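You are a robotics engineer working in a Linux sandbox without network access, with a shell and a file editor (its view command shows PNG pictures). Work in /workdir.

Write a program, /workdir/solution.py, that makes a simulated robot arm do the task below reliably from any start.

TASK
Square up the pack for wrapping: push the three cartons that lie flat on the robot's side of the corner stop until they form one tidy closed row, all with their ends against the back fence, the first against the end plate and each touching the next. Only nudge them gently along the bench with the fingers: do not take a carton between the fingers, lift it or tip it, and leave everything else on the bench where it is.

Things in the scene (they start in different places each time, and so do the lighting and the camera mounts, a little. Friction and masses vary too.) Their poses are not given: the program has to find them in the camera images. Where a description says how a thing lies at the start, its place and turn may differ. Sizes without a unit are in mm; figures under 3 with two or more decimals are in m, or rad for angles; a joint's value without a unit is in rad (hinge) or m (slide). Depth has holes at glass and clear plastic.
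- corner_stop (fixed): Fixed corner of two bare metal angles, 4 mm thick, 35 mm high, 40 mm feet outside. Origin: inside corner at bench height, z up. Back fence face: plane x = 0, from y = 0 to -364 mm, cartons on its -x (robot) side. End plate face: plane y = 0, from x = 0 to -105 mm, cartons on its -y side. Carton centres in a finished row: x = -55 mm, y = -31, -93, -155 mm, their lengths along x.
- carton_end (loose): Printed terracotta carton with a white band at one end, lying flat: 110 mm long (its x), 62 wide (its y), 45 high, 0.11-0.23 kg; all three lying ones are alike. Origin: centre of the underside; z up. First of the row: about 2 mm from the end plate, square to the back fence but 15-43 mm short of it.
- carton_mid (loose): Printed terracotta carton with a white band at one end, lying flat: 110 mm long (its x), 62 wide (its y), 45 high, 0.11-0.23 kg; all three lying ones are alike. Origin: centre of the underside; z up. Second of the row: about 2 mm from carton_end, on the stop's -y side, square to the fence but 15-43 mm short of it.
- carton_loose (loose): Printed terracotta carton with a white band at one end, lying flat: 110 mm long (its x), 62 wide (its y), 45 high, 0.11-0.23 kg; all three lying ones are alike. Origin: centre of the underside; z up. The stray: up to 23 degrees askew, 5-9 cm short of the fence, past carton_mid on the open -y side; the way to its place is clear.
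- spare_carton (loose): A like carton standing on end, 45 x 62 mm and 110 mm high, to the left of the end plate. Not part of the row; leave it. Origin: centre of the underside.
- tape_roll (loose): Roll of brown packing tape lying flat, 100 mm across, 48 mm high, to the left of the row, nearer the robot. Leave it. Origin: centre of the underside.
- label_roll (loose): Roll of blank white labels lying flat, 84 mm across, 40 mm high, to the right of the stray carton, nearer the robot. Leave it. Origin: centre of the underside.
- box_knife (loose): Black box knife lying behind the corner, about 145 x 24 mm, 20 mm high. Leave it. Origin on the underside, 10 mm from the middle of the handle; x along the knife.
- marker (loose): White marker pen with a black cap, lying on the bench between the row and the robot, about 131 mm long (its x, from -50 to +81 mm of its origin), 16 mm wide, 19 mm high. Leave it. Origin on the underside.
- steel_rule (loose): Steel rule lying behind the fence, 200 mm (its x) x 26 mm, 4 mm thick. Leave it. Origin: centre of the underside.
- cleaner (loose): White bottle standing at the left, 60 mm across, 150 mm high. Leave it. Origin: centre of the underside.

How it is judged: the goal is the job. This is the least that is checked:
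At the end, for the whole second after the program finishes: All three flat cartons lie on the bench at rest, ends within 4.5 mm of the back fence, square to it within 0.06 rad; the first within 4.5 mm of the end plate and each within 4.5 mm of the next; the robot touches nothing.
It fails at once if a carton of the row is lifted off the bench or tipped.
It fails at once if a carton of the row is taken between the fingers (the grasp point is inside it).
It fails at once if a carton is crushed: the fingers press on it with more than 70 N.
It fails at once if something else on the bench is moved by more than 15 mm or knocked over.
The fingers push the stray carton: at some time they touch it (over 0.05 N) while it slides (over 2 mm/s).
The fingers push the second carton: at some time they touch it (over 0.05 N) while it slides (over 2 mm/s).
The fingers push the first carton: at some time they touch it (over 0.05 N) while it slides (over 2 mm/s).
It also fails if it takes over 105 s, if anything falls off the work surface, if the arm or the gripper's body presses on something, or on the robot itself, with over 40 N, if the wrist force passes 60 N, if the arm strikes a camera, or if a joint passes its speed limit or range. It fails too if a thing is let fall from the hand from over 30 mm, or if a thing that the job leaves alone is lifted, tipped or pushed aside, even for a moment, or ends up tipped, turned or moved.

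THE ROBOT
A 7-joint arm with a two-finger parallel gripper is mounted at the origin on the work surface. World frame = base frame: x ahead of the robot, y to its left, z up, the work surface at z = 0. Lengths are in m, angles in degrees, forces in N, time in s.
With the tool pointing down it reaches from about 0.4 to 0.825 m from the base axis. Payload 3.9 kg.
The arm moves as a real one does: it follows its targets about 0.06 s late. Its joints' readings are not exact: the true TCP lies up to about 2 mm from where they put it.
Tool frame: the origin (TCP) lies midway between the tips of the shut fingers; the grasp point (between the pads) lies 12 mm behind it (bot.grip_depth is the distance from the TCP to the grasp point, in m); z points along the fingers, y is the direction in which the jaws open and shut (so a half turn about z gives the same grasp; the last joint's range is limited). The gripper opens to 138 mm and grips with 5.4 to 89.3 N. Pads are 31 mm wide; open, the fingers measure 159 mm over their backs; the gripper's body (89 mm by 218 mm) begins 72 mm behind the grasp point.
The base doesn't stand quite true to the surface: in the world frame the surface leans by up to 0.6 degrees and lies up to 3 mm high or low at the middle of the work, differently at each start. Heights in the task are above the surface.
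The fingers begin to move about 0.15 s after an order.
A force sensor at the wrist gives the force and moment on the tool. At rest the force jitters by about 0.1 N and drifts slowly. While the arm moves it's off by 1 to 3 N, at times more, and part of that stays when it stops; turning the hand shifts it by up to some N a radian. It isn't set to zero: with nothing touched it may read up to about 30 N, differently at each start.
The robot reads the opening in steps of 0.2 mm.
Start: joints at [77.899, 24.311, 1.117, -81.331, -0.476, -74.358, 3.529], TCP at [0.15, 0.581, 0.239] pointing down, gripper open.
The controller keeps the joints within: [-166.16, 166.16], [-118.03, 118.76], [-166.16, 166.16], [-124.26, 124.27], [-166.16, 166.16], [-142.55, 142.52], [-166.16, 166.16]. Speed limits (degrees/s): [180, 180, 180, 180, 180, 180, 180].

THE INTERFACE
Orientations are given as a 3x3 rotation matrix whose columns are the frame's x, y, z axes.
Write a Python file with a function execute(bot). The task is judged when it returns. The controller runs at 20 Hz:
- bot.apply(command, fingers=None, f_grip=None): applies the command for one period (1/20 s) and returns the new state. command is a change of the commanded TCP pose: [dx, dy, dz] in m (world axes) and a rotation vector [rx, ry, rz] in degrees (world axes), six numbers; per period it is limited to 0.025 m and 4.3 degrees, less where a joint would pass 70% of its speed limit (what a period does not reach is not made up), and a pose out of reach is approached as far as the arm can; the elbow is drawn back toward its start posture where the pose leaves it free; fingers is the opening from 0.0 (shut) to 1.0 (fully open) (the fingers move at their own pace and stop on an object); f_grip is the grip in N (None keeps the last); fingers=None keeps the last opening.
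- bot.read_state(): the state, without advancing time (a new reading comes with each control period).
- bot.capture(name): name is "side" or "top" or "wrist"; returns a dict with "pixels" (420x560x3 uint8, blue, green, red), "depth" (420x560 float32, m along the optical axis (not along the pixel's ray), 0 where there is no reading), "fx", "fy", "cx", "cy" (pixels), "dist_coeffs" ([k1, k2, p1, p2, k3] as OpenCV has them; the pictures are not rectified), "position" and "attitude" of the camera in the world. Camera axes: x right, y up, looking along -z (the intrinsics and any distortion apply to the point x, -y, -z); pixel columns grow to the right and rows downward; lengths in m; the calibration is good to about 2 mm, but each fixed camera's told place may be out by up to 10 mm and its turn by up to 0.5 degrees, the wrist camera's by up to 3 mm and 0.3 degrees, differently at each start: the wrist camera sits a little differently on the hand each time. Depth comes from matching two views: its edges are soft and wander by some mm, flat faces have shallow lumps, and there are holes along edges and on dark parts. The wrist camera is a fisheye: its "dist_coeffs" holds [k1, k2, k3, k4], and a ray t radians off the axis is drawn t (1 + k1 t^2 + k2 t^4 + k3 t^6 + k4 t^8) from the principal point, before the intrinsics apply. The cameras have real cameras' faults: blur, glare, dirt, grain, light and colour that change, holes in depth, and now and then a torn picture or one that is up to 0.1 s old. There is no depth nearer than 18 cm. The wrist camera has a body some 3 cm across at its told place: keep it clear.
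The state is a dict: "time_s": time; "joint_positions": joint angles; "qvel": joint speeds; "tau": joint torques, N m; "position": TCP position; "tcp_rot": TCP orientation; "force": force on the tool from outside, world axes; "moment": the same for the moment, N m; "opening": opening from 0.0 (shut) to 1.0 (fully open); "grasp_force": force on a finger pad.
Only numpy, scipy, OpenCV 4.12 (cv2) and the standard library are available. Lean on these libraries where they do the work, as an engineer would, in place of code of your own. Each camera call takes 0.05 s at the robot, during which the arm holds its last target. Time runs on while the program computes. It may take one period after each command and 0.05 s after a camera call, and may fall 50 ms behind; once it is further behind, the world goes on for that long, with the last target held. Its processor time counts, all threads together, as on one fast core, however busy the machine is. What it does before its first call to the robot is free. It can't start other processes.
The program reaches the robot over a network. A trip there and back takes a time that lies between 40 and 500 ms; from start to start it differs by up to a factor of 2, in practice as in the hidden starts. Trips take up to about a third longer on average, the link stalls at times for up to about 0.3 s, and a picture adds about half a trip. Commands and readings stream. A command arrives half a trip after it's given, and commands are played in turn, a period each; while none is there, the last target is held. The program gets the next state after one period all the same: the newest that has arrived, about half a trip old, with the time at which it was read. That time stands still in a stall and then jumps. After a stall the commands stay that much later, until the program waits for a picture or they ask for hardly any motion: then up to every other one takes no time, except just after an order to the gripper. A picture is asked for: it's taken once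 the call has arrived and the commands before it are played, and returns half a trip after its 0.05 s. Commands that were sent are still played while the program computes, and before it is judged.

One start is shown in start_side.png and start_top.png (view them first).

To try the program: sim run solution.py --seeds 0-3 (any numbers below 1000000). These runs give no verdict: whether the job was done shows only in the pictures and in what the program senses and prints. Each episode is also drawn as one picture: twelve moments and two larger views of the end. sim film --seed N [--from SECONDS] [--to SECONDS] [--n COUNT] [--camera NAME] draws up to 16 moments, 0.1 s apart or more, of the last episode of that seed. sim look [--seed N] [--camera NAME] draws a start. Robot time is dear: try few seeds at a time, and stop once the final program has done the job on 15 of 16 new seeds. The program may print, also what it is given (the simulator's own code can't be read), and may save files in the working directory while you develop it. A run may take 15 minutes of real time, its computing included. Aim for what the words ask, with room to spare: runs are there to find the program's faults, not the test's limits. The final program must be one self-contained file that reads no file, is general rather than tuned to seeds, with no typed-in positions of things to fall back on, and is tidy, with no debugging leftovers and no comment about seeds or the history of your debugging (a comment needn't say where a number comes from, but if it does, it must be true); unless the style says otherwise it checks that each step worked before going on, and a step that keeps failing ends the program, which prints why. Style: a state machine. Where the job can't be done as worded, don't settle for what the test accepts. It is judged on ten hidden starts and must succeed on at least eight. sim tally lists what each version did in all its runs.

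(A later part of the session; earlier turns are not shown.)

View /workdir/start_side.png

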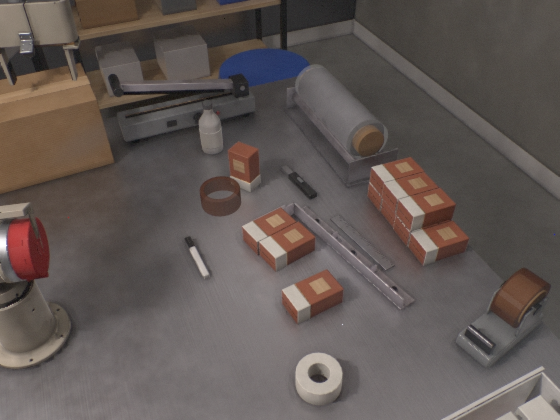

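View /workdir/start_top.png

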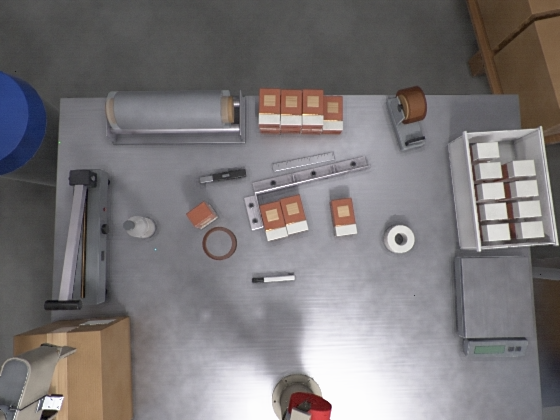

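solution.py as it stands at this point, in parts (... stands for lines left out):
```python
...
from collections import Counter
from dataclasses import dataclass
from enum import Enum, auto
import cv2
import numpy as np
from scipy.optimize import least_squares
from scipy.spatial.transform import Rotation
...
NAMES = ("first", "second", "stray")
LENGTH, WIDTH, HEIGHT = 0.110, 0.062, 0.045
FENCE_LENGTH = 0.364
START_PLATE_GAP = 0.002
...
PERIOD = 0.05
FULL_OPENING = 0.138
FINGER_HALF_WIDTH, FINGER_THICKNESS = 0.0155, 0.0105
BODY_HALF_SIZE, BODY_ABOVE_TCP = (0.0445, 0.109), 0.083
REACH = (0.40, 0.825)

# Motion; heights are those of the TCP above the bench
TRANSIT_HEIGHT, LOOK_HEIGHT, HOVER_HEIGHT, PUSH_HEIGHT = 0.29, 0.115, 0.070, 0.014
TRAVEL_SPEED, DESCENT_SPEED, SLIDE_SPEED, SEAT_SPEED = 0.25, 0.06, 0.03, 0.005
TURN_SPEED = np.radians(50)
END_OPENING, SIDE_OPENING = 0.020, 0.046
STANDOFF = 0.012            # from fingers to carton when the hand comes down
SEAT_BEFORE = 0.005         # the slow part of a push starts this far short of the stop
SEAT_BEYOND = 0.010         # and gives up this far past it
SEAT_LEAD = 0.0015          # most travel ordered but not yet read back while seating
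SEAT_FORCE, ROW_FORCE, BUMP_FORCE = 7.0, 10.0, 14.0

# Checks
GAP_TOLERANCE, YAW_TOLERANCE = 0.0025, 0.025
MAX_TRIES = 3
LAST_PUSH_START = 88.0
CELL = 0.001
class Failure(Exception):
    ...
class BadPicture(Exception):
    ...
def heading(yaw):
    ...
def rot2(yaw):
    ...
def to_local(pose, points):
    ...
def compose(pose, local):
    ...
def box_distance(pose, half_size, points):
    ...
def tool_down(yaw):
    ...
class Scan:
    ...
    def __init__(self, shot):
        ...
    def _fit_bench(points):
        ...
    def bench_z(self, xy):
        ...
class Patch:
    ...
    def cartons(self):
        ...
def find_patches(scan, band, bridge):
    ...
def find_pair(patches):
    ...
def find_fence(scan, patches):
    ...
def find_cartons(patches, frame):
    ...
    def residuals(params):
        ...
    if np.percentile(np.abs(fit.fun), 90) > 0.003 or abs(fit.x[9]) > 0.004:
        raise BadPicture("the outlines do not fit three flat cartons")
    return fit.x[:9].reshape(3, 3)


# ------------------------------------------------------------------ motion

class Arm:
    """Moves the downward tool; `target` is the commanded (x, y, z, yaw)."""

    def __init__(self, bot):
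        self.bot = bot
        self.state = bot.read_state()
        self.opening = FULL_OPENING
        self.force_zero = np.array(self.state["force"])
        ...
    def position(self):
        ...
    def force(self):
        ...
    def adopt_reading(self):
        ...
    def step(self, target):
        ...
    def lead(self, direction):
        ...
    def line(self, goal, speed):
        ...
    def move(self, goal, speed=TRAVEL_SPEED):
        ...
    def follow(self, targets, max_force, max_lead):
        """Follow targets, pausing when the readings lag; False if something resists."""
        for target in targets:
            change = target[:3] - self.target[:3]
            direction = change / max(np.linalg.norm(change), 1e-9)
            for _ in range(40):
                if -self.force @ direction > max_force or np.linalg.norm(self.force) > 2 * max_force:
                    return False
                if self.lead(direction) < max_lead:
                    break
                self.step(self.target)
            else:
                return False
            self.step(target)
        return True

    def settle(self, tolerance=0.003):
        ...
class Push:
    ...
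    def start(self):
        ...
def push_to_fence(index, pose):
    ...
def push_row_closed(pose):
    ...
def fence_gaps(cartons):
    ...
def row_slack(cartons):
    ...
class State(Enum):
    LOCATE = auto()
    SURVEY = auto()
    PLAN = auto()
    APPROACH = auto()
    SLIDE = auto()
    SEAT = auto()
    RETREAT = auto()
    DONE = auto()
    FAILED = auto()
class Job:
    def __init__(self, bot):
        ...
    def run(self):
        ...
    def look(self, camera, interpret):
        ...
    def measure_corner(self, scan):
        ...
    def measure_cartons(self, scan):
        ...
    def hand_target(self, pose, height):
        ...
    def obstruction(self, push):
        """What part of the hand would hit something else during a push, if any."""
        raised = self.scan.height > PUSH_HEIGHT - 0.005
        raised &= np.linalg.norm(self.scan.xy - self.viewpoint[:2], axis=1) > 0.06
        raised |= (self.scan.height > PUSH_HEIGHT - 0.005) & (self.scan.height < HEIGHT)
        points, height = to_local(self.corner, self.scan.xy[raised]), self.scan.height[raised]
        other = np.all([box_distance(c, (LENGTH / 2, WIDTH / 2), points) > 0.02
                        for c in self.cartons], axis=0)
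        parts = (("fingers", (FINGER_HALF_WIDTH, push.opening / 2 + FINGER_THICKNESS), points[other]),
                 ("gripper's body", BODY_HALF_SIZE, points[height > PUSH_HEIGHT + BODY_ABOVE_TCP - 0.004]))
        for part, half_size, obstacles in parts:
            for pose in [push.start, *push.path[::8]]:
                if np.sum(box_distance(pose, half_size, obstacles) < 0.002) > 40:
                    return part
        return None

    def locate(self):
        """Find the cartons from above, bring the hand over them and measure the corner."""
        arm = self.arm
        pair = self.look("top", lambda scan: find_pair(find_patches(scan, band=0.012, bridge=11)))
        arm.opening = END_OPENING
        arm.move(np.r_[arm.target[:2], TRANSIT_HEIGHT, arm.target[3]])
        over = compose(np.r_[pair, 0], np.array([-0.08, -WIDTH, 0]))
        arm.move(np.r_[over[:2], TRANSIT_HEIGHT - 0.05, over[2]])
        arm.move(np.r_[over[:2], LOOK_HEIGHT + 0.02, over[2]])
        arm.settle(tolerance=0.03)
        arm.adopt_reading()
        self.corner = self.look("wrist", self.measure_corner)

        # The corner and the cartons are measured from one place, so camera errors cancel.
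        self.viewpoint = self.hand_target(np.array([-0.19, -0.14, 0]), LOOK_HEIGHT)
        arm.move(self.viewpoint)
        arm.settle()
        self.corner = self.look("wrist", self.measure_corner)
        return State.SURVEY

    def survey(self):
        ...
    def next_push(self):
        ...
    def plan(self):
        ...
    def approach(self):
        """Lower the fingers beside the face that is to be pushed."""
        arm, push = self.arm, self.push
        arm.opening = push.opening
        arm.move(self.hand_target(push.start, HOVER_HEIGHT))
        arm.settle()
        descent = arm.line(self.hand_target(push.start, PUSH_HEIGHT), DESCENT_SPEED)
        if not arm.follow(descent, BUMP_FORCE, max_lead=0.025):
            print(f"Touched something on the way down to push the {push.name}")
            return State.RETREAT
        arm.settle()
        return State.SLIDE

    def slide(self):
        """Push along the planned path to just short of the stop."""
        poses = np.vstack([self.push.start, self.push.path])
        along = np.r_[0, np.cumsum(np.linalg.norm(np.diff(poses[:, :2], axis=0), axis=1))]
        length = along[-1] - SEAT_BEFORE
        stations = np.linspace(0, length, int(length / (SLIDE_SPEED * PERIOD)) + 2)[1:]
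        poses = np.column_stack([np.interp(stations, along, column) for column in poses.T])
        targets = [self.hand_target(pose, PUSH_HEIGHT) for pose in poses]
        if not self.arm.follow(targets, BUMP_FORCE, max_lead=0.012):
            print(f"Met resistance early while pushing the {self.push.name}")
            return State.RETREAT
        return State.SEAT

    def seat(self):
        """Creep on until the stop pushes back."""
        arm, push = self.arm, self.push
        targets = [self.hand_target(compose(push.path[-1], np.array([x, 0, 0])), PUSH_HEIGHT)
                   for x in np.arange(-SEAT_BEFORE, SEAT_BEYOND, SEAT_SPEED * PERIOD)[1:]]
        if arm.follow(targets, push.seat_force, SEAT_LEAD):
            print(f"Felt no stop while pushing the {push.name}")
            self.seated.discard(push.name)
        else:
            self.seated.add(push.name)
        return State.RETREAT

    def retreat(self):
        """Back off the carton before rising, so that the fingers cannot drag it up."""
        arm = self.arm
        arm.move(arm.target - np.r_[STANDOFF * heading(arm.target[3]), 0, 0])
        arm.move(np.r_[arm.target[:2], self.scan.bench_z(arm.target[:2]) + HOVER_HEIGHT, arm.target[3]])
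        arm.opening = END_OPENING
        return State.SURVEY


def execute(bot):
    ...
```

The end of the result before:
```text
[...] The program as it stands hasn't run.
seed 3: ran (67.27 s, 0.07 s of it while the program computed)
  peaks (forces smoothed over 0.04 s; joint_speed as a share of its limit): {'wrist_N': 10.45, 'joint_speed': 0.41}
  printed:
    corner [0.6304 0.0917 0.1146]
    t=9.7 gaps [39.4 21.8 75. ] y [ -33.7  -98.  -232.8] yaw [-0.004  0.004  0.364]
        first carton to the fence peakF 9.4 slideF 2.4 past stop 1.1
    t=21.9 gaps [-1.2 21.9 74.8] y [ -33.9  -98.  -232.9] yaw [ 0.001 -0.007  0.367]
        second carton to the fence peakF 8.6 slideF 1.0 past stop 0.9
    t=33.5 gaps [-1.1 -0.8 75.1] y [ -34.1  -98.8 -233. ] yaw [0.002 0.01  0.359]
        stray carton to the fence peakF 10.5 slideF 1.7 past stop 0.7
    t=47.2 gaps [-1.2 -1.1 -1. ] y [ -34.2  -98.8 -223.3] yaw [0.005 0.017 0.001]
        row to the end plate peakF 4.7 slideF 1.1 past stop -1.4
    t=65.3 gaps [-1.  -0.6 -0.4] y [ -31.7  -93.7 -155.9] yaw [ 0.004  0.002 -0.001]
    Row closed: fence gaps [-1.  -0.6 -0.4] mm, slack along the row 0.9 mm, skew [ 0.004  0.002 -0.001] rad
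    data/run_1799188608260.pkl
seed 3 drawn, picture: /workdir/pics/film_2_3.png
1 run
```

```bash
cd /workdir; cat > lg.py <<'E'
import pickle,sys,glob
from solution import *
np.set_printoptions(precision=1,suppress=True,linewidth=200)
R=pickle.load(open(sys.argv[1],'rb'))
for k in map(int,sys.argv[2].split(',')):
    L=[l for l in R['log'] if l[0][0]==k and l[0][1] in('slide','seat','retreat')]
    i=[l[0][1] for l in L].index('retreat'); d=heading(L[i][1][3]); o=L[i][1][:2]@d
    print('push',k)
    for tag,t,s,z in L[max(0,i-int(sys.argv[3])):i+10]:
        f=s['force']-z
        print(tag[1],'%.2f cmd %.2f pos %.2f dz %.2f'%(s['time_s'],1000*(t[:2]@d-o),1000*(s['position'][:2]@d-o),1000*(s['position'][2]-t[2])),np.r_[f[:2]@rot2(t[3]),f[2]])
import itertools
print([(k,len(list(g))*.05) for k,g in itertools.groupby(l[0] for l in R['log'])])
E
python3 lg.py data/run_1799188608260.pkl 1,4 75
```

View /workdir/pics/film_2_3.png

```text
push 1
seat 15.68 cmd -4.36 pos -5.61 dz 0.04 [-0.5 -0.2  0.3]
seat 15.73 cmd -4.11 pos -5.64 dz 0.04 [-0.4 -0.2  0.3]
seat 15.80 cmd -4.11 pos -5.66 dz 0.05 [-0.5 -0.2  0.4]
seat 15.85 cmd -4.11 pos -5.67 dz 0.04 [-0.5 -0.   0.6]
seat 15.90 cmd -4.11 pos -5.71 dz 0.02 [-0.8 -0.   0.4]
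seat 15.95 cmd -4.11 pos -5.72 dz 0.02 [-0.5 -0.1  0.6]
seat 15.95 cmd -4.11 pos -5.72 dz 0.02 [-0.5 -0.1  0.6]
seat 15.97 cmd -4.11 pos -5.73 dz 0.01 [-0.3 -0.2  0.4]
seat 16.02 cmd -4.11 pos -5.63 dz -0.02 [-1.1 -0.4  0.5]
seat 16.13 cmd -4.11 pos -5.42 dz -0.02 [-0.4 -0.2  0.6]
seat 16.17 cmd -3.86 pos -5.43 dz -0.03 [-0.5 -0.1  0.5]
seat 16.22 cmd -3.86 pos -5.41 dz -0.04 [-1.  -0.2  0.8]
seat 16.30 cmd -3.86 pos -4.90 dz -0.04 [-0.4 -0.3  0.7]
seat 16.35 cmd -3.61 pos -4.74 dz -0.06 [-0.5 -0.1  0.4]
seat 16.38 cmd -3.36 pos -4.68 dz -0.06 [-0.7 -0.2  0.5]
seat 16.43 cmd -3.11 pos -4.54 dz -0.07 [-1.   0.   0.7]
seat 16.50 cmd -2.86 pos -4.49 dz -0.08 [-0.8 -0.2  0.7]
seat 16.55 cmd -2.86 pos -4.49 dz -0.08 [-0.9 -0.2  0.9]
seat 16.58 cmd -2.86 pos -4.44 dz -0.08 [-1.1 -0.1  0.6]
seat 16.63 cmd -2.86 pos -4.17 dz -0.04 [-1.2 -0.1 -0.1]
seat 16.69 cmd -2.61 pos -3.30 dz -0.02 [-0.6 -0.4 -0.3]
seat 16.74 cmd -2.36 pos -2.92 dz -0.01 [-0.7 -0.3 -0.1]
seat 16.78 cmd -2.11 pos -2.66 dz -0.03 [-0.6 -0.1  0.1]
seat 16.83 cmd -1.86 pos -2.52 dz -0.02 [-0.6 -0.2 -0.1]
seat 16.89 cmd -1.61 pos -2.52 dz -0.02 [-0.9 -0.1 -0.2]
seat 16.94 cmd -1.36 pos -2.52 dz -0.03 [-0.9  0.2 -0.1]
seat 16.99 cmd -1.11 pos -2.52 dz -0.04 [-0.7 -0.1  0. ]
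seat 17.05 cmd -0.86 pos -2.32 dz -0.05 [-1.1  0.1  0.4]
seat 17.10 cmd -0.61 pos -1.76 dz -0.01 [-0.4 -0.2 -0.2]
seat 17.15 cmd -0.36 pos -1.41 dz -0.02 [-0.7 -0.2  0.1]
seat 17.20 cmd -0.11 pos -1.10 dz -0.01 [-0.5  0.1  0.1]
seat 17.25 cmd 0.14 pos -1.00 dz -0.02 [-0.8 -0.   0.3]
seat 17.30 cmd 0.39 pos -0.91 dz -0.02 [-0.8 -0.2  0.4]
seat 17.34 cmd 0.64 pos -0.86 dz -0.03 [-1.   0.   0.7]
seat 17.38 cmd 0.89 pos -0.87 dz -0.03 [-1.2 -0.1  0.9]
seat 17.43 cmd 0.89 pos -0.87 dz -0.04 [-1.9 -0.   1.5]
seat 17.46 cmd 0.89 pos -0.87 dz -0.03 [-2.1  0.1  1.8]
seat 17.51 cmd 0.89 pos -0.87 dz -0.04 [-2.7  0.   2.3]
seat 17.59 cmd 0.89 pos -0.88 dz -0.05 [-3.6  0.3  3.5]
seat 17.64 cmd 0.89 pos -0.87 dz -0.04 [-4.5  0.5  4.2]
seat 17.68 cmd 0.89 pos -0.88 dz -0.07 [-5.   0.   4.7]
seat 17.73 cmd 0.89 pos -0.88 dz -0.09 [-5.6  0.3  5.7]
seat 17.78 cmd 0.89 pos -0.87 dz -0.10 [-5.8  0.4  5.6]
seat 17.83 cmd 0.89 pos -0.88 dz -0.11 [-6.   0.3  5.8]
seat 17.89 cmd 0.89 pos -0.88 dz -0.10 [-5.9  0.2  5.9]
seat 17.94 cmd 0.89 pos -0.88 dz -0.10 [-5.9  0.4  5.9]
seat 17.94 cmd 0.89 pos -0.88 dz -0.10 [-5.9  0.4  5.9]
seat 17.98 cmd 0.89 pos -0.88 dz -0.11 [-5.8  0.5  6. ]
seat 18.02 cmd 0.89 pos -0.88 dz -0.11 [-5.8  0.4  5.9]
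seat 18.13 cmd 0.89 pos -0.88 dz -0.12 [-5.9  0.2  5.7]
seat 18.18 cmd 0.89 pos -0.88 dz -0.15 [-5.9  0.2  5.5]
seat 18.23 cmd 0.89 pos -0.88 dz -0.15 [-6.   0.4  5.7]
seat 18.30 cmd 0.89 pos -0.88 dz -0.15 [-5.9  0.5  5.6]
seat 18.34 cmd 0.89 pos -0.88 dz -0.15 [-6.   0.4  5.7]
seat 18.37 cmd 0.89 pos -0.89 dz -0.15 [-6.1  0.4  6. ]
seat 18.42 cmd 0.89 pos -0.88 dz -0.15 [-6.2  0.3  6.1]
seat 18.50 cmd 0.89 pos -0.88 dz -0.15 [-6.3  0.5  6.1]
seat 18.55 cmd 0.89 pos -0.89 dz -0.16 [-6.2  0.4  6.1]
seat 18.60 cmd 0.89 pos -0.88 dz -0.15 [-6.3  0.4  6.3]
seat 18.65 cmd 0.89 pos -0.88 dz -0.15 [-6.1  0.3  6.3]
seat 18.70 cmd 0.89 pos -0.88 dz -0.16 [-6.4  0.5  6.4]
seat 18.74 cmd 0.89 pos -0.88 dz -0.15 [-6.3  0.3  6.1]
seat 18.79 cmd 0.89 pos -0.88 dz -0.19 [-6.1  0.5  6.1]
seat 18.85 cmd 0.89 pos -0.88 dz -0.19 [-6.2  0.2  5.9]
seat 18.90 cmd 0.89 pos -0.89 dz -0.20 [-6.2  0.2  6.1]
seat 18.94 cmd 0.89 pos -0.88 dz -0.19 [-6.1  0.3  6.2]
seat 18.99 cmd 0.89 pos -0.89 dz -0.20 [-6.1  0.3  6.3]
seat 19.04 cmd 0.89 pos -0.88 dz -0.20 [-6.4  0.3  6.3]
seat 19.09 cmd 0.89 pos -0.88 dz -0.20 [-6.3  0.3  6.2]
seat 19.15 cmd 0.89 pos -0.88 dz -0.20 [-6.3  0.3  6.1]
seat 19.20 cmd 0.89 pos -0.88 dz -0.20 [-6.3  0.3  6.2]
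seat 19.24 cmd 0.89 pos -0.88 dz -0.20 [-6.4  0.4  6.6]
seat 19.29 cmd 0.89 pos -0.88 dz -0.20 [-6.6  0.2  6.4]
seat 19.35 cmd 0.89 pos -0.88 dz -0.20 [-6.6  0.4  6.5]
seat 19.40 cmd 0.89 pos -0.89 dz -0.20 [-6.5  0.3  6.4]
retreat 19.44 cmd 0.00 pos -0.88 dz -0.20 [-6.4  0.5  6.8]
retreat 19.49 cmd -2.22 pos -0.88 dz -0.21 [-6.6  0.3  6.5]
retreat 19.54 cmd -5.11 pos -0.89 dz -0.24 [-6.4  0.4  6.3]
retreat 19.59 cmd -8.00 pos -0.89 dz -0.24 [-6.3  0.3  6.4]
retreat 19.64 cmd -10.22 pos -0.89 dz -0.23 [-6.6  0.3  6.5]
retreat 19.69 cmd -11.11 pos -0.89 dz -0.23 [-6.4  0.2  6.2]
retreat 19.73 cmd -11.11 pos -0.88 dz -1.34 [-6.5  0.4  6.4]
retreat 19.78 cmd -11.11 pos -0.89 dz -4.46 [-5.3  0.1  6.5]
retreat 19.83 cmd -11.11 pos -0.87 dz -9.96 [-0.1 -0.3  0.3]
retreat 19.88 cmd -11.11 pos -0.72 dz -16.30 [ 0.3 -0.1 -0.3]
push 4
seat 57.38 cmd -1.86 pos -3.02 dz 0.15 [0.3 0.2 0.1]
seat 57.43 cmd -1.61 pos -2.99 dz 0.15 [-0.3  0.1  0.4]
seat 57.48 cmd -1.36 pos -2.98 dz 0.16 [-0.1  0.1 -0. ]
seat 57.53 cmd -1.36 pos -2.99 dz 0.17 [-0.5  0.2 -0.1]
seat 57.58 cmd -1.36 pos -3.02 dz 0.18 [-0.1 -0.   0.1]
seat 57.62 cmd -1.36 pos -3.03 dz 0.20 [-0.3  0.1  0.3]
seat 57.67 cmd -1.36 pos -3.02 dz 0.21 [-0.4  0.1 -0.1]
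seat 57.72 cmd -1.36 pos -3.02 dz 0.21 [-0.3  0.  -0.4]
seat 57.77 cmd -1.36 pos -3.04 dz 0.21 [-0.5 -0.3 -0. ]
seat 57.82 cmd -1.36 pos -3.03 dz 0.17 [-0.5 -0.6  0.3]
seat 57.88 cmd -1.36 pos -2.89 dz -0.01 [-0.5 -0.2  0.5]
seat 57.92 cmd -1.36 pos -2.83 dz 0.00 [-0.2 -0.3  0.4]
seat 57.96 cmd -1.11 pos -2.81 dz -0.02 [-0.3 -0.2  0.5]
seat 58.01 cmd -1.11 pos -2.80 dz -0.00 [-0.5 -0.3  0.1]
seat 58.07 cmd -1.11 pos -2.79 dz -0.01 [-0.4 -0.3  0.3]
seat 58.12 cmd -1.11 pos -2.80 dz -0.01 [-0.6 -0.4  0.4]
seat 58.16 cmd -1.11 pos -2.80 dz 0.00 [-0.5 -0.5  0.2]
seat 58.21 cmd -1.11 pos -2.80 dz 0.00 [-0.2 -0.6  0.2]
seat 58.28 cmd -1.11 pos -2.79 dz 0.01 [-0.5 -0.4 -0.1]
seat 58.32 cmd -1.11 pos -2.79 dz 0.01 [-0.5 -0.6  0.1]
seat 58.34 cmd -1.11 pos -2.77 dz 0.00 [-0.8 -0.6  0.1]
seat 58.39 cmd -1.11 pos -2.77 dz 0.02 [-0.2 -0.4  0.2]
seat 58.48 cmd -1.11 pos -2.55 dz 0.04 [-1.  -0.  -0.3]
seat 58.52 cmd -0.86 pos -2.49 dz 0.05 [-0.9 -0.2 -0.3]
seat 58.55 cmd -0.86 pos -2.39 dz 0.05 [-1.2 -0.1 -0.1]
seat 58.55 cmd -0.86 pos -2.39 dz 0.05 [-1.2 -0.1 -0.1]
seat 58.67 cmd -0.86 pos -1.62 dz 0.05 [-0.9 -0.1 -0.1]
seat 58.72 cmd -0.61 pos -1.44 dz 0.04 [-1.1  0.  -0. ]
seat 58.73 cmd -0.36 pos -1.38 dz 0.04 [-1.  -0.1 -0.3]
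seat 58.78 cmd -0.11 pos -1.28 dz 0.05 [-0.9  0.1 -0. ]
seat 58.82 cmd 0.14 pos -1.23 dz 0.04 [-1.   0.2 -0.4]
seat 58.86 cmd 0.39 pos -1.10 dz 0.04 [-1.   0.1 -0.4]
seat 58.91 cmd 0.64 pos -0.86 dz 0.04 [-1.1  0.3 -0.2]
seat 58.98 cmd 0.64 pos -0.77 dz 0.05 [-1.2  0.1 -0.5]
seat 59.04 cmd 0.89 pos -0.72 dz 0.05 [-1.8  0.4 -0.7]
seat 59.09 cmd 0.89 pos -0.72 dz 0.07 [-1.8  0.4 -0.5]
seat 59.12 cmd 0.89 pos -0.72 dz 0.09 [-2.1  0.3 -0.7]
seat 59.17 cmd 0.89 pos -0.72 dz 0.11 [-2.4  0.6 -0.6]
seat 59.22 cmd 0.89 pos -0.71 dz 0.13 [-2.7  0.5 -0.6]
seat 59.31 cmd 0.89 pos -0.73 dz 0.17 [-2.8  0.6 -0.6]
seat 59.32 cmd 0.89 pos -0.73 dz 0.17 [-2.7  0.6 -0.8]
seat 59.36 cmd 0.89 pos -0.75 dz 0.19 [-2.8  0.8 -0.6]
seat 59.41 cmd 0.89 pos -0.76 dz 0.21 [-2.9  0.8 -0.6]
seat 59.52 cmd 0.89 pos -0.76 dz 0.22 [-3.1  1.2 -0.7]
seat 59.58 cmd 0.89 pos -0.75 dz 0.22 [-3.4  0.9 -0.6]
seat 59.63 cmd 0.89 pos -0.74 dz 0.23 [-3.5  0.6 -0.6]
seat 59.68 cmd 0.89 pos -0.72 dz 0.23 [-3.5  0.7 -0.7]
seat 59.73 cmd 0.89 pos -0.69 dz 0.23 [-3.6  0.8 -0.6]
seat 59.77 cmd 0.89 pos -0.67 dz 0.24 [-3.7  0.4 -0.6]
seat 59.82 cmd 0.89 pos -0.68 dz 0.25 [-3.6  0.5 -0.7]
seat 59.83 cmd 0.89 pos -0.68 dz 0.25 [-3.8  0.6 -0.7]
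seat 59.88 cmd 0.89 pos -0.66 dz 0.26 [-3.7  0.2 -0.8]
seat 59.95 cmd 0.89 pos -0.68 dz 0.27 [-3.5  0.3 -0.7]
seat 60.00 cmd 0.89 pos -0.67 dz 0.28 [-4.   0.2 -1. ]
seat 60.06 cmd 0.89 pos -0.67 dz 0.29 [-3.9  0.2 -0.9]
seat 60.11 cmd 0.89 pos -0.68 dz 0.31 [-3.9 -0.  -1.2]
seat 60.16 cmd 0.89 pos -0.68 dz 0.31 [-3.8  0.  -1. ]
seat 60.21 cmd 0.89 pos -0.67 dz 0.31 [-3.6 -0.2 -1.2]
seat 60.28 cmd 0.89 pos -0.67 dz 0.32 [-3.9 -0.1 -1.3]
seat 60.32 cmd 0.89 pos -0.67 dz 0.33 [-3.7 -0.2 -1.1]
seat 60.36 cmd 0.89 pos -0.68 dz 0.32 [-4. -0. -1.]
seat 60.41 cmd 0.89 pos -0.68 dz 0.32 [-4.  -0.  -1.1]
seat 60.48 cmd 0.89 pos -0.68 dz 0.33 [-3.8 -0.2 -1.4]
seat 60.53 cmd 0.89 pos -0.68 dz 0.34 [-4.  -0.2 -0.9]
seat 60.58 cmd 0.89 pos -0.68 dz 0.34 [-4.  -0.2 -1.2]
seat 60.62 cmd 0.89 pos -0.68 dz 0.35 [-4.2 -0.3 -1.5]
seat 60.67 cmd 0.89 pos -0.68 dz 0.35 [-4.  -0.3 -1.4]
seat 60.73 cmd 0.89 pos -0.68 dz 0.36 [-3.8 -0.4 -1.5]
seat 60.77 cmd 0.89 pos -0.68 dz 0.36 [-3.9 -0.5 -1.2]
seat 60.83 cmd 0.89 pos -0.68 dz 0.36 [-4.1 -0.5 -1.3]
seat 60.88 cmd 0.89 pos -0.68 dz 0.37 [-4.  -0.2 -1.3]
seat 60.92 cmd 0.89 pos -0.68 dz 0.36 [-4.  -0.4 -1.3]
seat 60.98 cmd 0.89 pos -0.68 dz 0.37 [-4.1 -0.5 -1.3]
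seat 61.02 cmd 0.89 pos -0.68 dz 0.37 [-4.4 -0.5 -1.4]
seat 61.08 cmd 0.89 pos -0.69 dz 0.38 [-4.1 -0.5 -1.2]
retreat 61.11 cmd 0.00 pos -0.69 dz 0.39 [-4.2 -0.5 -1.2]
retreat 61.16 cmd -2.22 pos -0.68 dz 0.38 [-4.3 -0.4 -1.4]
retreat 61.21 cmd -5.11 pos -0.68 dz 0.39 [-4.2 -0.3 -1.4]
retreat 61.23 cmd -8.00 pos -0.69 dz 0.39 [-4.2 -0.3 -1.3]
retreat 61.28 cmd -10.22 pos -0.69 dz 0.39 [-4.3 -0.4 -1.5]
retreat 61.35 cmd -11.11 pos -0.68 dz 0.40 [-4.3 -0.4 -1.4]
retreat 61.35 cmd -11.11 pos -0.68 dz -0.70 [-4.3 -0.4 -1.4]
retreat 61.35 cmd -11.11 pos -0.68 dz -3.74 [-4.3 -0.4 -1.4]
retreat 61.53 cmd -11.11 pos -0.56 dz -8.74 [-3.4 -0.8 -0.5]
retreat 61.58 cmd -11.11 pos -0.56 dz -14.53 [-2.8 -0.2  0.1]
[((0, 'locate'), 8.1), ((0, 'survey'), 0.4), ((1, 'approach'), 2.9000000000000004), ((1, 'slide'), 1.75), ((1, 'seat'), 4.6000000000000005), ((1, 'retreat'), 0.9), ((1, 'survey'), 1.6500000000000001), ((2, 'approach'), 3.0), ((2, 'slide'), 1.1500000000000001), ((2, 'seat'), 4.45), ((2, 'retreat'), 0.9), ((2, 'survey'), 1.6500000000000001), ((3, 'approach'), 3.9000000000000004), ((3, 'slide'), 3.0500000000000003), ((3, 'seat'), 3.85), ((3, 'retreat'), 0.9), ((3, 'survey'), 1.6), ((4, 'approach'), 5.9), ((4, 'slide'), 2.75), ((4, 'seat'), 4.7), ((4, 'retreat'), 0.9), ((4, 'survey'), 3.3000000000000003)]
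```

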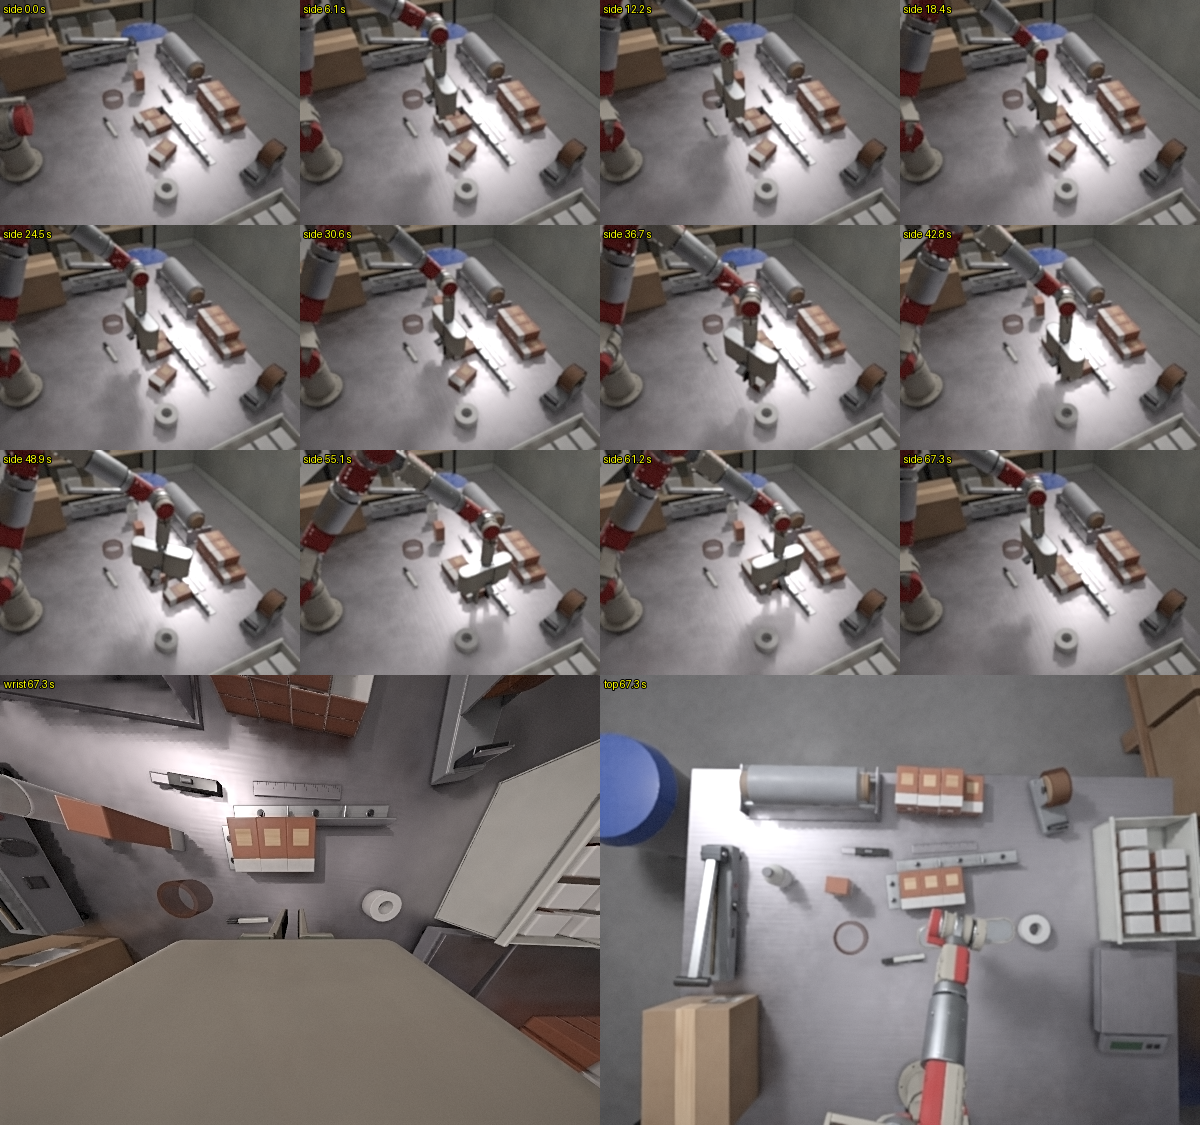

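```bash
cd /workdir; python3 - <<'E'
s=open('solution.py').read()
def rep(a,b):
    global s
    assert s.count(a)==1,a
    s=s.replace(a,b)
rep("0.25, 0.06, 0.03, 0.005","0.25, 0.06, 0.03, 0.004")
rep("SEAT_BEYOND = 0.010  ","SEAT_BEYOND = 0.012  ")
rep("""SEAT_LEAD = 0.0015          # most travel ordered but not yet read back while seating
SEAT_FORCE, ROW_FORCE, BUMP_FORCE = 7.0, 10.0, 14.0""","""SEAT_LEAD = 0.006           # most travel ordered but not yet read back while seating
SEAT_SLOPE = 0.15           # the fingers sink as they seat, so friction holds the carton down
SEAT_FORCE, ROW_FORCE, BUMP_FORCE = 5.0, 7.0, 12.0""")
rep('''class Arm:
''','''class Outcome(Enum):
    FREE = "nothing resisted"
    RESISTED = "something resisted"
    LAGGED = "the arm did not follow"


class Arm:
''')
rep('''"""Follow targets, pausing when the readings lag; False if something resists."""''','''"""Follow targets until something resists, pausing while the readings lag."""''')
rep('''2 * max_force:
                    return False''','''2 * BUMP_FORCE:
                    return Outcome.RESISTED''')
rep('''                return False
            self.step(target)
        return True''','''                return Outcome.LAGGED
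            self.step(target)
        return Outcome.FREE''')
rep('''        if not arm.follow(descent, BUMP_FORCE, max_lead=0.025):
            print(f"Touched something on the way down to push the {push.name}")
''','''        outcome = arm.follow(descent, BUMP_FORCE, max_lead=0.025)
        if outcome is not Outcome.FREE:
            print(f"Coming down to push the {push.name}: {outcome.value}")
''')
rep('''        if not self.arm.follow(targets, BUMP_FORCE, max_lead=0.012):
            print(f"Met resistance early while pushing the {self.push.name}")
''','''        outcome = self.arm.follow(targets, BUMP_FORCE, max_lead=0.012)
        if outcome is not Outcome.FREE:
            print(f"Sliding the {self.push.name}: {outcome.value}")
''')
a=s.index('        targets = [self.hand_target(compose(push.path[-1]'); b=s.index('    def retreat')
s=s[:a]+'''        targets = [self.hand_target(compose(push.path[-1], np.array([x - SEAT_BEFORE, 0, 0])),
                                    PUSH_HEIGHT - SEAT_SLOPE * x)
                   for x in np.arange(0, SEAT_BEFORE + SEAT_BEYOND, SEAT_SPEED * PERIOD)[1:]]
        outcome = arm.follow(targets, push.seat_force, SEAT_LEAD)
        if outcome is Outcome.RESISTED:
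            self.seated.add(push.name)
        else:
            print(f"Seating the {push.name}: {outcome.value}")
            self.seated.discard(push.name)
        return State.RETREAT

'''+s[b:]
rep('''        raised = self.scan.height > PUSH_HEIGHT - 0.005
        raised &= np.linalg.norm(self.scan.xy - self.viewpoint[:2], axis=1) > 0.06
        raised |= (self.scan.height > PUSH_HEIGHT - 0.005) & (self.scan.height < HEIGHT)
        points, height = to_local(self.corner, self.scan.xy[raised]), self.scan.height[raised]
''','''        scan = self.scan
        own_fingers = (np.linalg.norm(scan.xy - self.viewpoint[:2], axis=1) < 0.06) & (scan.height > HEIGHT)
        raised = (scan.height > PUSH_HEIGHT - 0.003) & ~own_fingers
        points, height = to_local(self.corner, scan.xy[raised]), scan.height[raised]
''')
rep("[-0.19, -0.14, 0]), LOOK","[-2 * LENGTH + FINGER_HALF_WIDTH, -2 * WIDTH, 0]),\n                                          LOOK")
open('solution.py','w').write(s)
w=open('wrap.txt').read()
w=w.replace("            if n=='retreat':","""            if n=='plan' and j.push:
                r.plans=getattr(r,'plans',[])+[(len(r.shots)-1,j.cartons,j.push.path,j.push.opening,j.viewpoint)]
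            if n=='retreat':""").replace("corner=j.corner)","corner=j.corner,plans=getattr(r,'plans',[]))")
open('wrap.txt','w').write(w)
E
cat solution.py wrap.txt > dev.py; sim run dev.py --seeds 4-7
```

```text
seed 4: ran (80.93 s)
  peaks (forces smoothed over 0.04 s; joint_speed as a share of its limit): {'wrist_N': 11.92, 'joint_speed': 0.44}
  printed:
    corner [ 0.6623  0.151  -0.0254]
    t=8.9 gaps [23.7 16.3 74. ] y [ -32.5  -97.1 -214.6] yaw [-0.004  0.004 -0.103]
        first carton to the fence peakF 12.9 slideF 1.5 past stop 2.3
    t=18.5 gaps [-1.5 16.7 74.4] y [ -32.   -97.1 -215.2] yaw [-0.    -0.009 -0.117]
        second carton to the fence peakF 12.2 slideF 1.5 past stop 1.5
    t=27.1 gaps [-1.6 -0.8 74.2] y [ -32.   -97.  -214.7] yaw [-0.009  0.021 -0.112]
        stray carton to the fence peakF 13.5 slideF 1.9 past stop 0.0
    t=38.2 gaps [-1.2 -1.   0.1] y [ -31.9  -96.5 -217.6] yaw [ 0.     0.005 -0.003]
        row to the end plate peakF 10.4 slideF 2.2 past stop -1.4
    t=54.0 gaps [-1.2 -0.2 -0.2] y [ -31.3  -94.1 -163.5] yaw [-0.014 -0.007 -0.015]
        row to the end plate peakF 8.9 slideF 0.9 past stop -1.6
    t=67.2 gaps [-0.9 -0.6  0.1] y [ -31.7  -94.1 -161.3] yaw [-0.012 -0.002  0.018]
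        row to the end plate peakF 10.5 slideF 0.9 past stop -1.4
    t=79.1 gaps [-1.  -0.1 -0.1] y [ -31.3  -94.2 -161. ] yaw [-0.017  0.002  0.001]
    Failed in PLAN: could not push the row to the end plate in 3 tries; fence gaps [-1.  -0.1 -0.1] mm, slack along the row 6.0 mm, skew [-0.017  0.002  0.001] rad
    data/run_1799213814523.pkl
seed 5: ran (53.16 s, 0.06 s of it while the program computed)
  peaks (forces smoothed over 0.04 s; joint_speed as a share of its limit): {'wrist_N': 11.0, 'joint_speed': 0.43}
  printed:
    corner [0.6593 0.2042 0.0243]
    t=8.9 gaps [41.2 41.4 74.9] y [ -32.8  -96.8 -202.3] yaw [-0.004 -0.006  0.28 ]
        second carton to the fence peakF 11.4 slideF 1.7 past stop -1.4
    t=17.7 gaps [41.5 -0.2 74.8] y [ -33.8  -97.  -202.1] yaw [-0.    -0.006  0.28 ]
        first carton to the fence peakF 11.5 slideF 1.5 past stop -1.4
    t=26.8 gaps [-0.   0.1 74.6] y [ -32.6  -97.3 -201.8] yaw [-0.005  0.003  0.277]
        stray carton to the fence peakF 11.4 slideF 2.8 past stop -1.3
    t=37.5 gaps [-0.1 -0.2 -0.1] y [ -33.   -96.8 -194.2] yaw [-0.022  0.006  0.01 ]
        row to the end plate peakF 8.2 slideF 1.0 past stop -0.3
    t=51.2 gaps [ 0.4 -0.1  0.8] y [ -31.3  -94.7 -157.1] yaw [-0.012 -0.013  0.009]
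    Row closed: fence gaps [ 0.4 -0.1  0.8] mm, slack along the row 2.1 mm, skew [-0.012 -0.013  0.009] rad
    data/run_1799213794609.pkl
seed 6: ran (59.66 s)
  peaks (forces smoothed over 0.04 s; joint_speed as a share of its limit): {'wrist_N': 11.47, 'joint_speed': 0.41}
  printed:
    corner [0.6539 0.0439 0.0501]
    t=9.4 gaps [13.8 23.  89.2] y [ -33.2  -96.9 -201.2] yaw [0.001 0.007 0.231]
        second carton to the fence peakF 10.7 slideF 1.5 past stop 1.6
    t=19.4 gaps [13.6 -1.1 88.4] y [ -33.2  -96.6 -201.2] yaw [0.007 0.013 0.223]
        first carton to the fence peakF 10.0 slideF 2.3 past stop 1.6
    t=28.6 gaps [-0.7 -0.7 88.5] y [ -32.6  -96.8 -201.1] yaw [ 0.015 -0.004  0.229]
        stray carton to the fence peakF 10.8 slideF 2.4 past stop 1.6
    t=40.9 gaps [-0.4 -0.9 -0.6] y [ -32.   -96.7 -194.5] yaw [0.011 0.007 0.003]
        row to the end plate peakF 8.3 slideF 1.4 past stop -0.1
    t=57.9 gaps [ 0.4 -0.8 -0.1] y [ -31.7  -94.4 -156.5] yaw [0.007 0.002 0.014]
    Row closed: fence gaps [ 0.4 -0.8 -0.1] mm, slack along the row 1.5 mm, skew [0.007 0.002 0.014] rad
    data/run_1799213801216.pkl
seed 7: ran (55.96 s)
  peaks (forces smoothed over 0.04 s; joint_speed as a share of its limit): {'wrist_N': 11.54, 'joint_speed': 0.47}
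  printed:
    corner [0.6109 0.1479 0.0132]
    t=8.1 gaps [33.6 19.6 81.2] y [ -32.6  -97.1 -243.6] yaw [-0.013 -0.001  0.041]
        first carton to the fence peakF 11.4 slideF 1.6 past stop 2.3
    t=18.1 gaps [-1.2 19.6 81.5] y [ -33.2  -97.  -243.6] yaw [-0.008 -0.001  0.033]
        second carton to the fence peakF 11.6 slideF 2.1 past stop 1.6
    t=26.9 gaps [-1.3 -0.8 81. ] y [ -32.9  -96.4 -243.6] yaw [-0.013 -0.003  0.041]
        stray carton to the fence peakF 11.7 slideF 1.9 past stop 0.6
    t=38.4 gaps [-1.1 -0.5 -0.2] y [ -32.9  -96.8 -242.5] yaw [-0.011 -0.003 -0.004]
        row to the end plate peakF 8.6 slideF 1.6 past stop -2.5
    t=54.1 gaps [-1.  -0.2  1.7] y [ -32.   -94.4 -156.8] yaw [ 0.001 -0.002  0.   ]
    Row closed: fence gaps [-1.  -0.2  1.7] mm, slack along the row 1.8 mm, skew [ 0.001 -0.002  0.   ] rad
    data/run_1799213795929.pkl
seed 4 drawn, picture: /workdir/pics/film_6_4.png
seed 5 drawn, picture: /workdir/pics/film_6_5.png
seed 6 drawn, picture: /workdir/pics/film_6_6.png
seed 7 drawn, picture: /workdir/pics/film_6_7.png
4 run
```

View /workdir/pics/film_6_4.png

```bash
cd /workdir; cat > ov.py <<'E'
import pickle,sys
from solution import *
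rows=[]
for fn in sys.argv[1:]:
    R=pickle.load(open(fn,'rb'));O=[]
    for tag,n,c in R['shots'][-3:]:
        sc=Scan(c);p=find_patches(sc,.005,7);C=find_cartons(p,R['corner'])
        px=lambda q:np.int32(np.c_[(.03-q[:,1])*2200,(.03-q[:,0])*2200])
        im=np.zeros((400,640,3),np.uint8);L=px(to_local(R['corner'],sc.xy))
        col=cv2.applyColorMap(np.uint8(np.clip((sc.height+.005)/.06,0,1)*255)[:,None],cv2.COLORMAP_TURBO)[:,0]
        for i in np.argsort(sc.height): cv2.circle(im,tuple(L[i].tolist()),1,col[i].tolist(),-1)
        for k in C: cv2.polylines(im,[px(np.array([[1,1],[1,-1],[-1,-1],[-1,1]])*[.055,.031]@rot2(k[2]).T+k[:2])],True,(255,255,255))
        O.append(im)
    rows.append(np.hstack(O))
cv2.imwrite('m.png',np.vstack(rows))
E
python3 ov.py data/run_1799213814523.pkl data/run_1799213794609.pkl data/run_1799213795929.pkl; python3 lg.py data/run_1799213814523.pkl 4 45 | awk 'NR%2'
```

View /workdir/m.png

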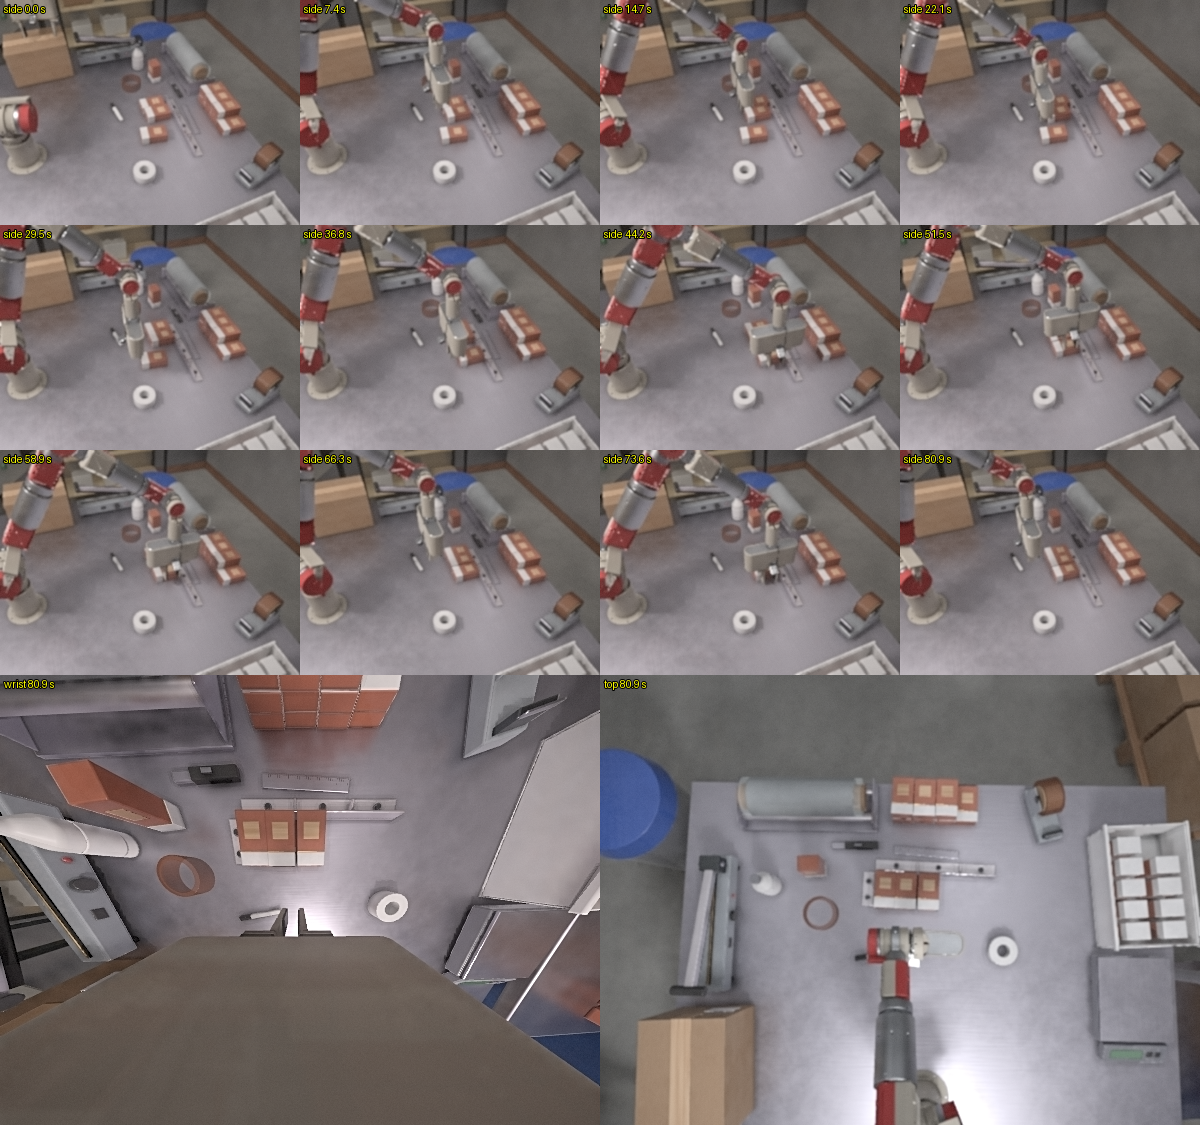

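```text
push 4
seat 48.01 cmd -6.71 pos -7.18 dz 0.32 [ 0.  -0.2  0.2]
seat 48.10 cmd -6.31 pos -7.36 dz 0.43 [ 0.  -0.1  0.3]
seat 48.20 cmd -5.91 pos -7.20 dz 0.53 [-0.1 -0.   0.2]
seat 48.30 cmd -5.51 pos -6.93 dz 0.58 [-0.2 -0.3 -0.1]
seat 48.41 cmd -5.11 pos -6.84 dz 0.69 [-0.3 -0.2  0.1]
seat 48.50 cmd -4.71 pos -6.86 dz 0.75 [-0.3 -0.2  0.2]
seat 48.53 cmd -4.31 pos -6.86 dz 0.82 [-0.1 -0.3  0.2]
seat 48.60 cmd -3.91 pos -6.88 dz 0.89 [-0.  -0.3  0.1]
seat 48.81 cmd -3.51 pos -6.20 dz 0.97 [-0.8 -0.2 -0.1]
seat 48.90 cmd -3.11 pos -5.37 dz 1.03 [-0.7 -0.2 -0.2]
seat 49.01 cmd -2.71 pos -5.30 dz 1.10 [-1.8 -0.1 -0.1]
seat 49.09 cmd -2.31 pos -5.30 dz 1.17 [-2.1 -0.1 -0.7]
seat 49.21 cmd -1.91 pos -5.07 dz 1.28 [-2.7  0.  -0.6]
seat 49.25 cmd -1.51 pos -4.91 dz 1.37 [-2.8  0.4 -0.1]
seat 49.40 cmd -1.11 pos -5.05 dz 1.47 [-3.   0.7 -0.1]
seat 49.51 cmd -0.71 pos -5.21 dz 1.61 [-3.3  0.6 -0.4]
seat 49.60 cmd -0.31 pos -5.19 dz 1.69 [-3.3  0.7 -0.4]
seat 49.71 cmd 0.09 pos -5.20 dz 1.56 [-3.1  1.1  1.2]
seat 49.77 cmd 0.49 pos -5.20 dz 1.59 [-3.1  1.4  2.9]
seat 49.90 cmd 0.69 pos -5.22 dz 1.35 [-3.1  1.1  3.5]
seat 49.98 cmd 0.69 pos -5.21 dz 1.15 [-3.3  0.7  3.7]
seat 50.10 cmd 0.69 pos -5.19 dz 0.99 [-5.   1.   5.3]
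retreat 50.19 cmd 0.00 pos -5.16 dz 1.02 [-6.4  1.5  6. ]
retreat 50.28 cmd -5.11 pos -5.15 dz 1.02 [-6.9  1.7  6.2]
retreat 50.40 cmd -10.22 pos -5.15 dz 1.02 [-7.5  1.6  6.5]
retreat 50.48 cmd -11.11 pos -5.15 dz -0.11 [-7.5  1.6  6.9]
retreat 50.55 cmd -11.11 pos -5.17 dz -8.12 [-4.2  0.9  4.9]
[((0, 'locate'), 7.2), ((0, 'survey'), 0.4), ((1, 'approach'), 2.6), ((1, 'slide'), 1.2000000000000002), ((1, 'seat'), 2.7), ((1, 'retreat'), 0.9), ((1, 'survey'), 1.8), ((2, 'approach'), 2.5500000000000003), ((2, 'slide'), 0.9500000000000001), ((2, 'seat'), 2.5500000000000003), ((2, 'retreat'), 0.9), ((2, 'survey'), 1.25), ((3, 'approach'), 2.8000000000000003), ((3, 'slide'), 2.95), ((3, 'seat'), 2.25), ((3, 'retreat'), 0.9), ((3, 'survey'), 1.75), ((4, 'approach'), 6.0), ((4, 'slide'), 2.5), ((4, 'seat'), 2.8000000000000003), ((4, 'retreat'), 0.9), ((4, 'survey'), 2.95), ((5, 'approach'), 5.4), ((5, 'slide'), 0.6000000000000001), ((5, 'seat'), 2.9000000000000004), ((5, 'retreat'), 0.9), ((5, 'survey'), 2.9000000000000004), ((6, 'approach'), 4.3), ((6, 'slide'), 0.45), ((6, 'seat'), 2.95), ((6, 'retreat'), 0.9), ((6, 'survey'), 2.9000000000000004)]
```

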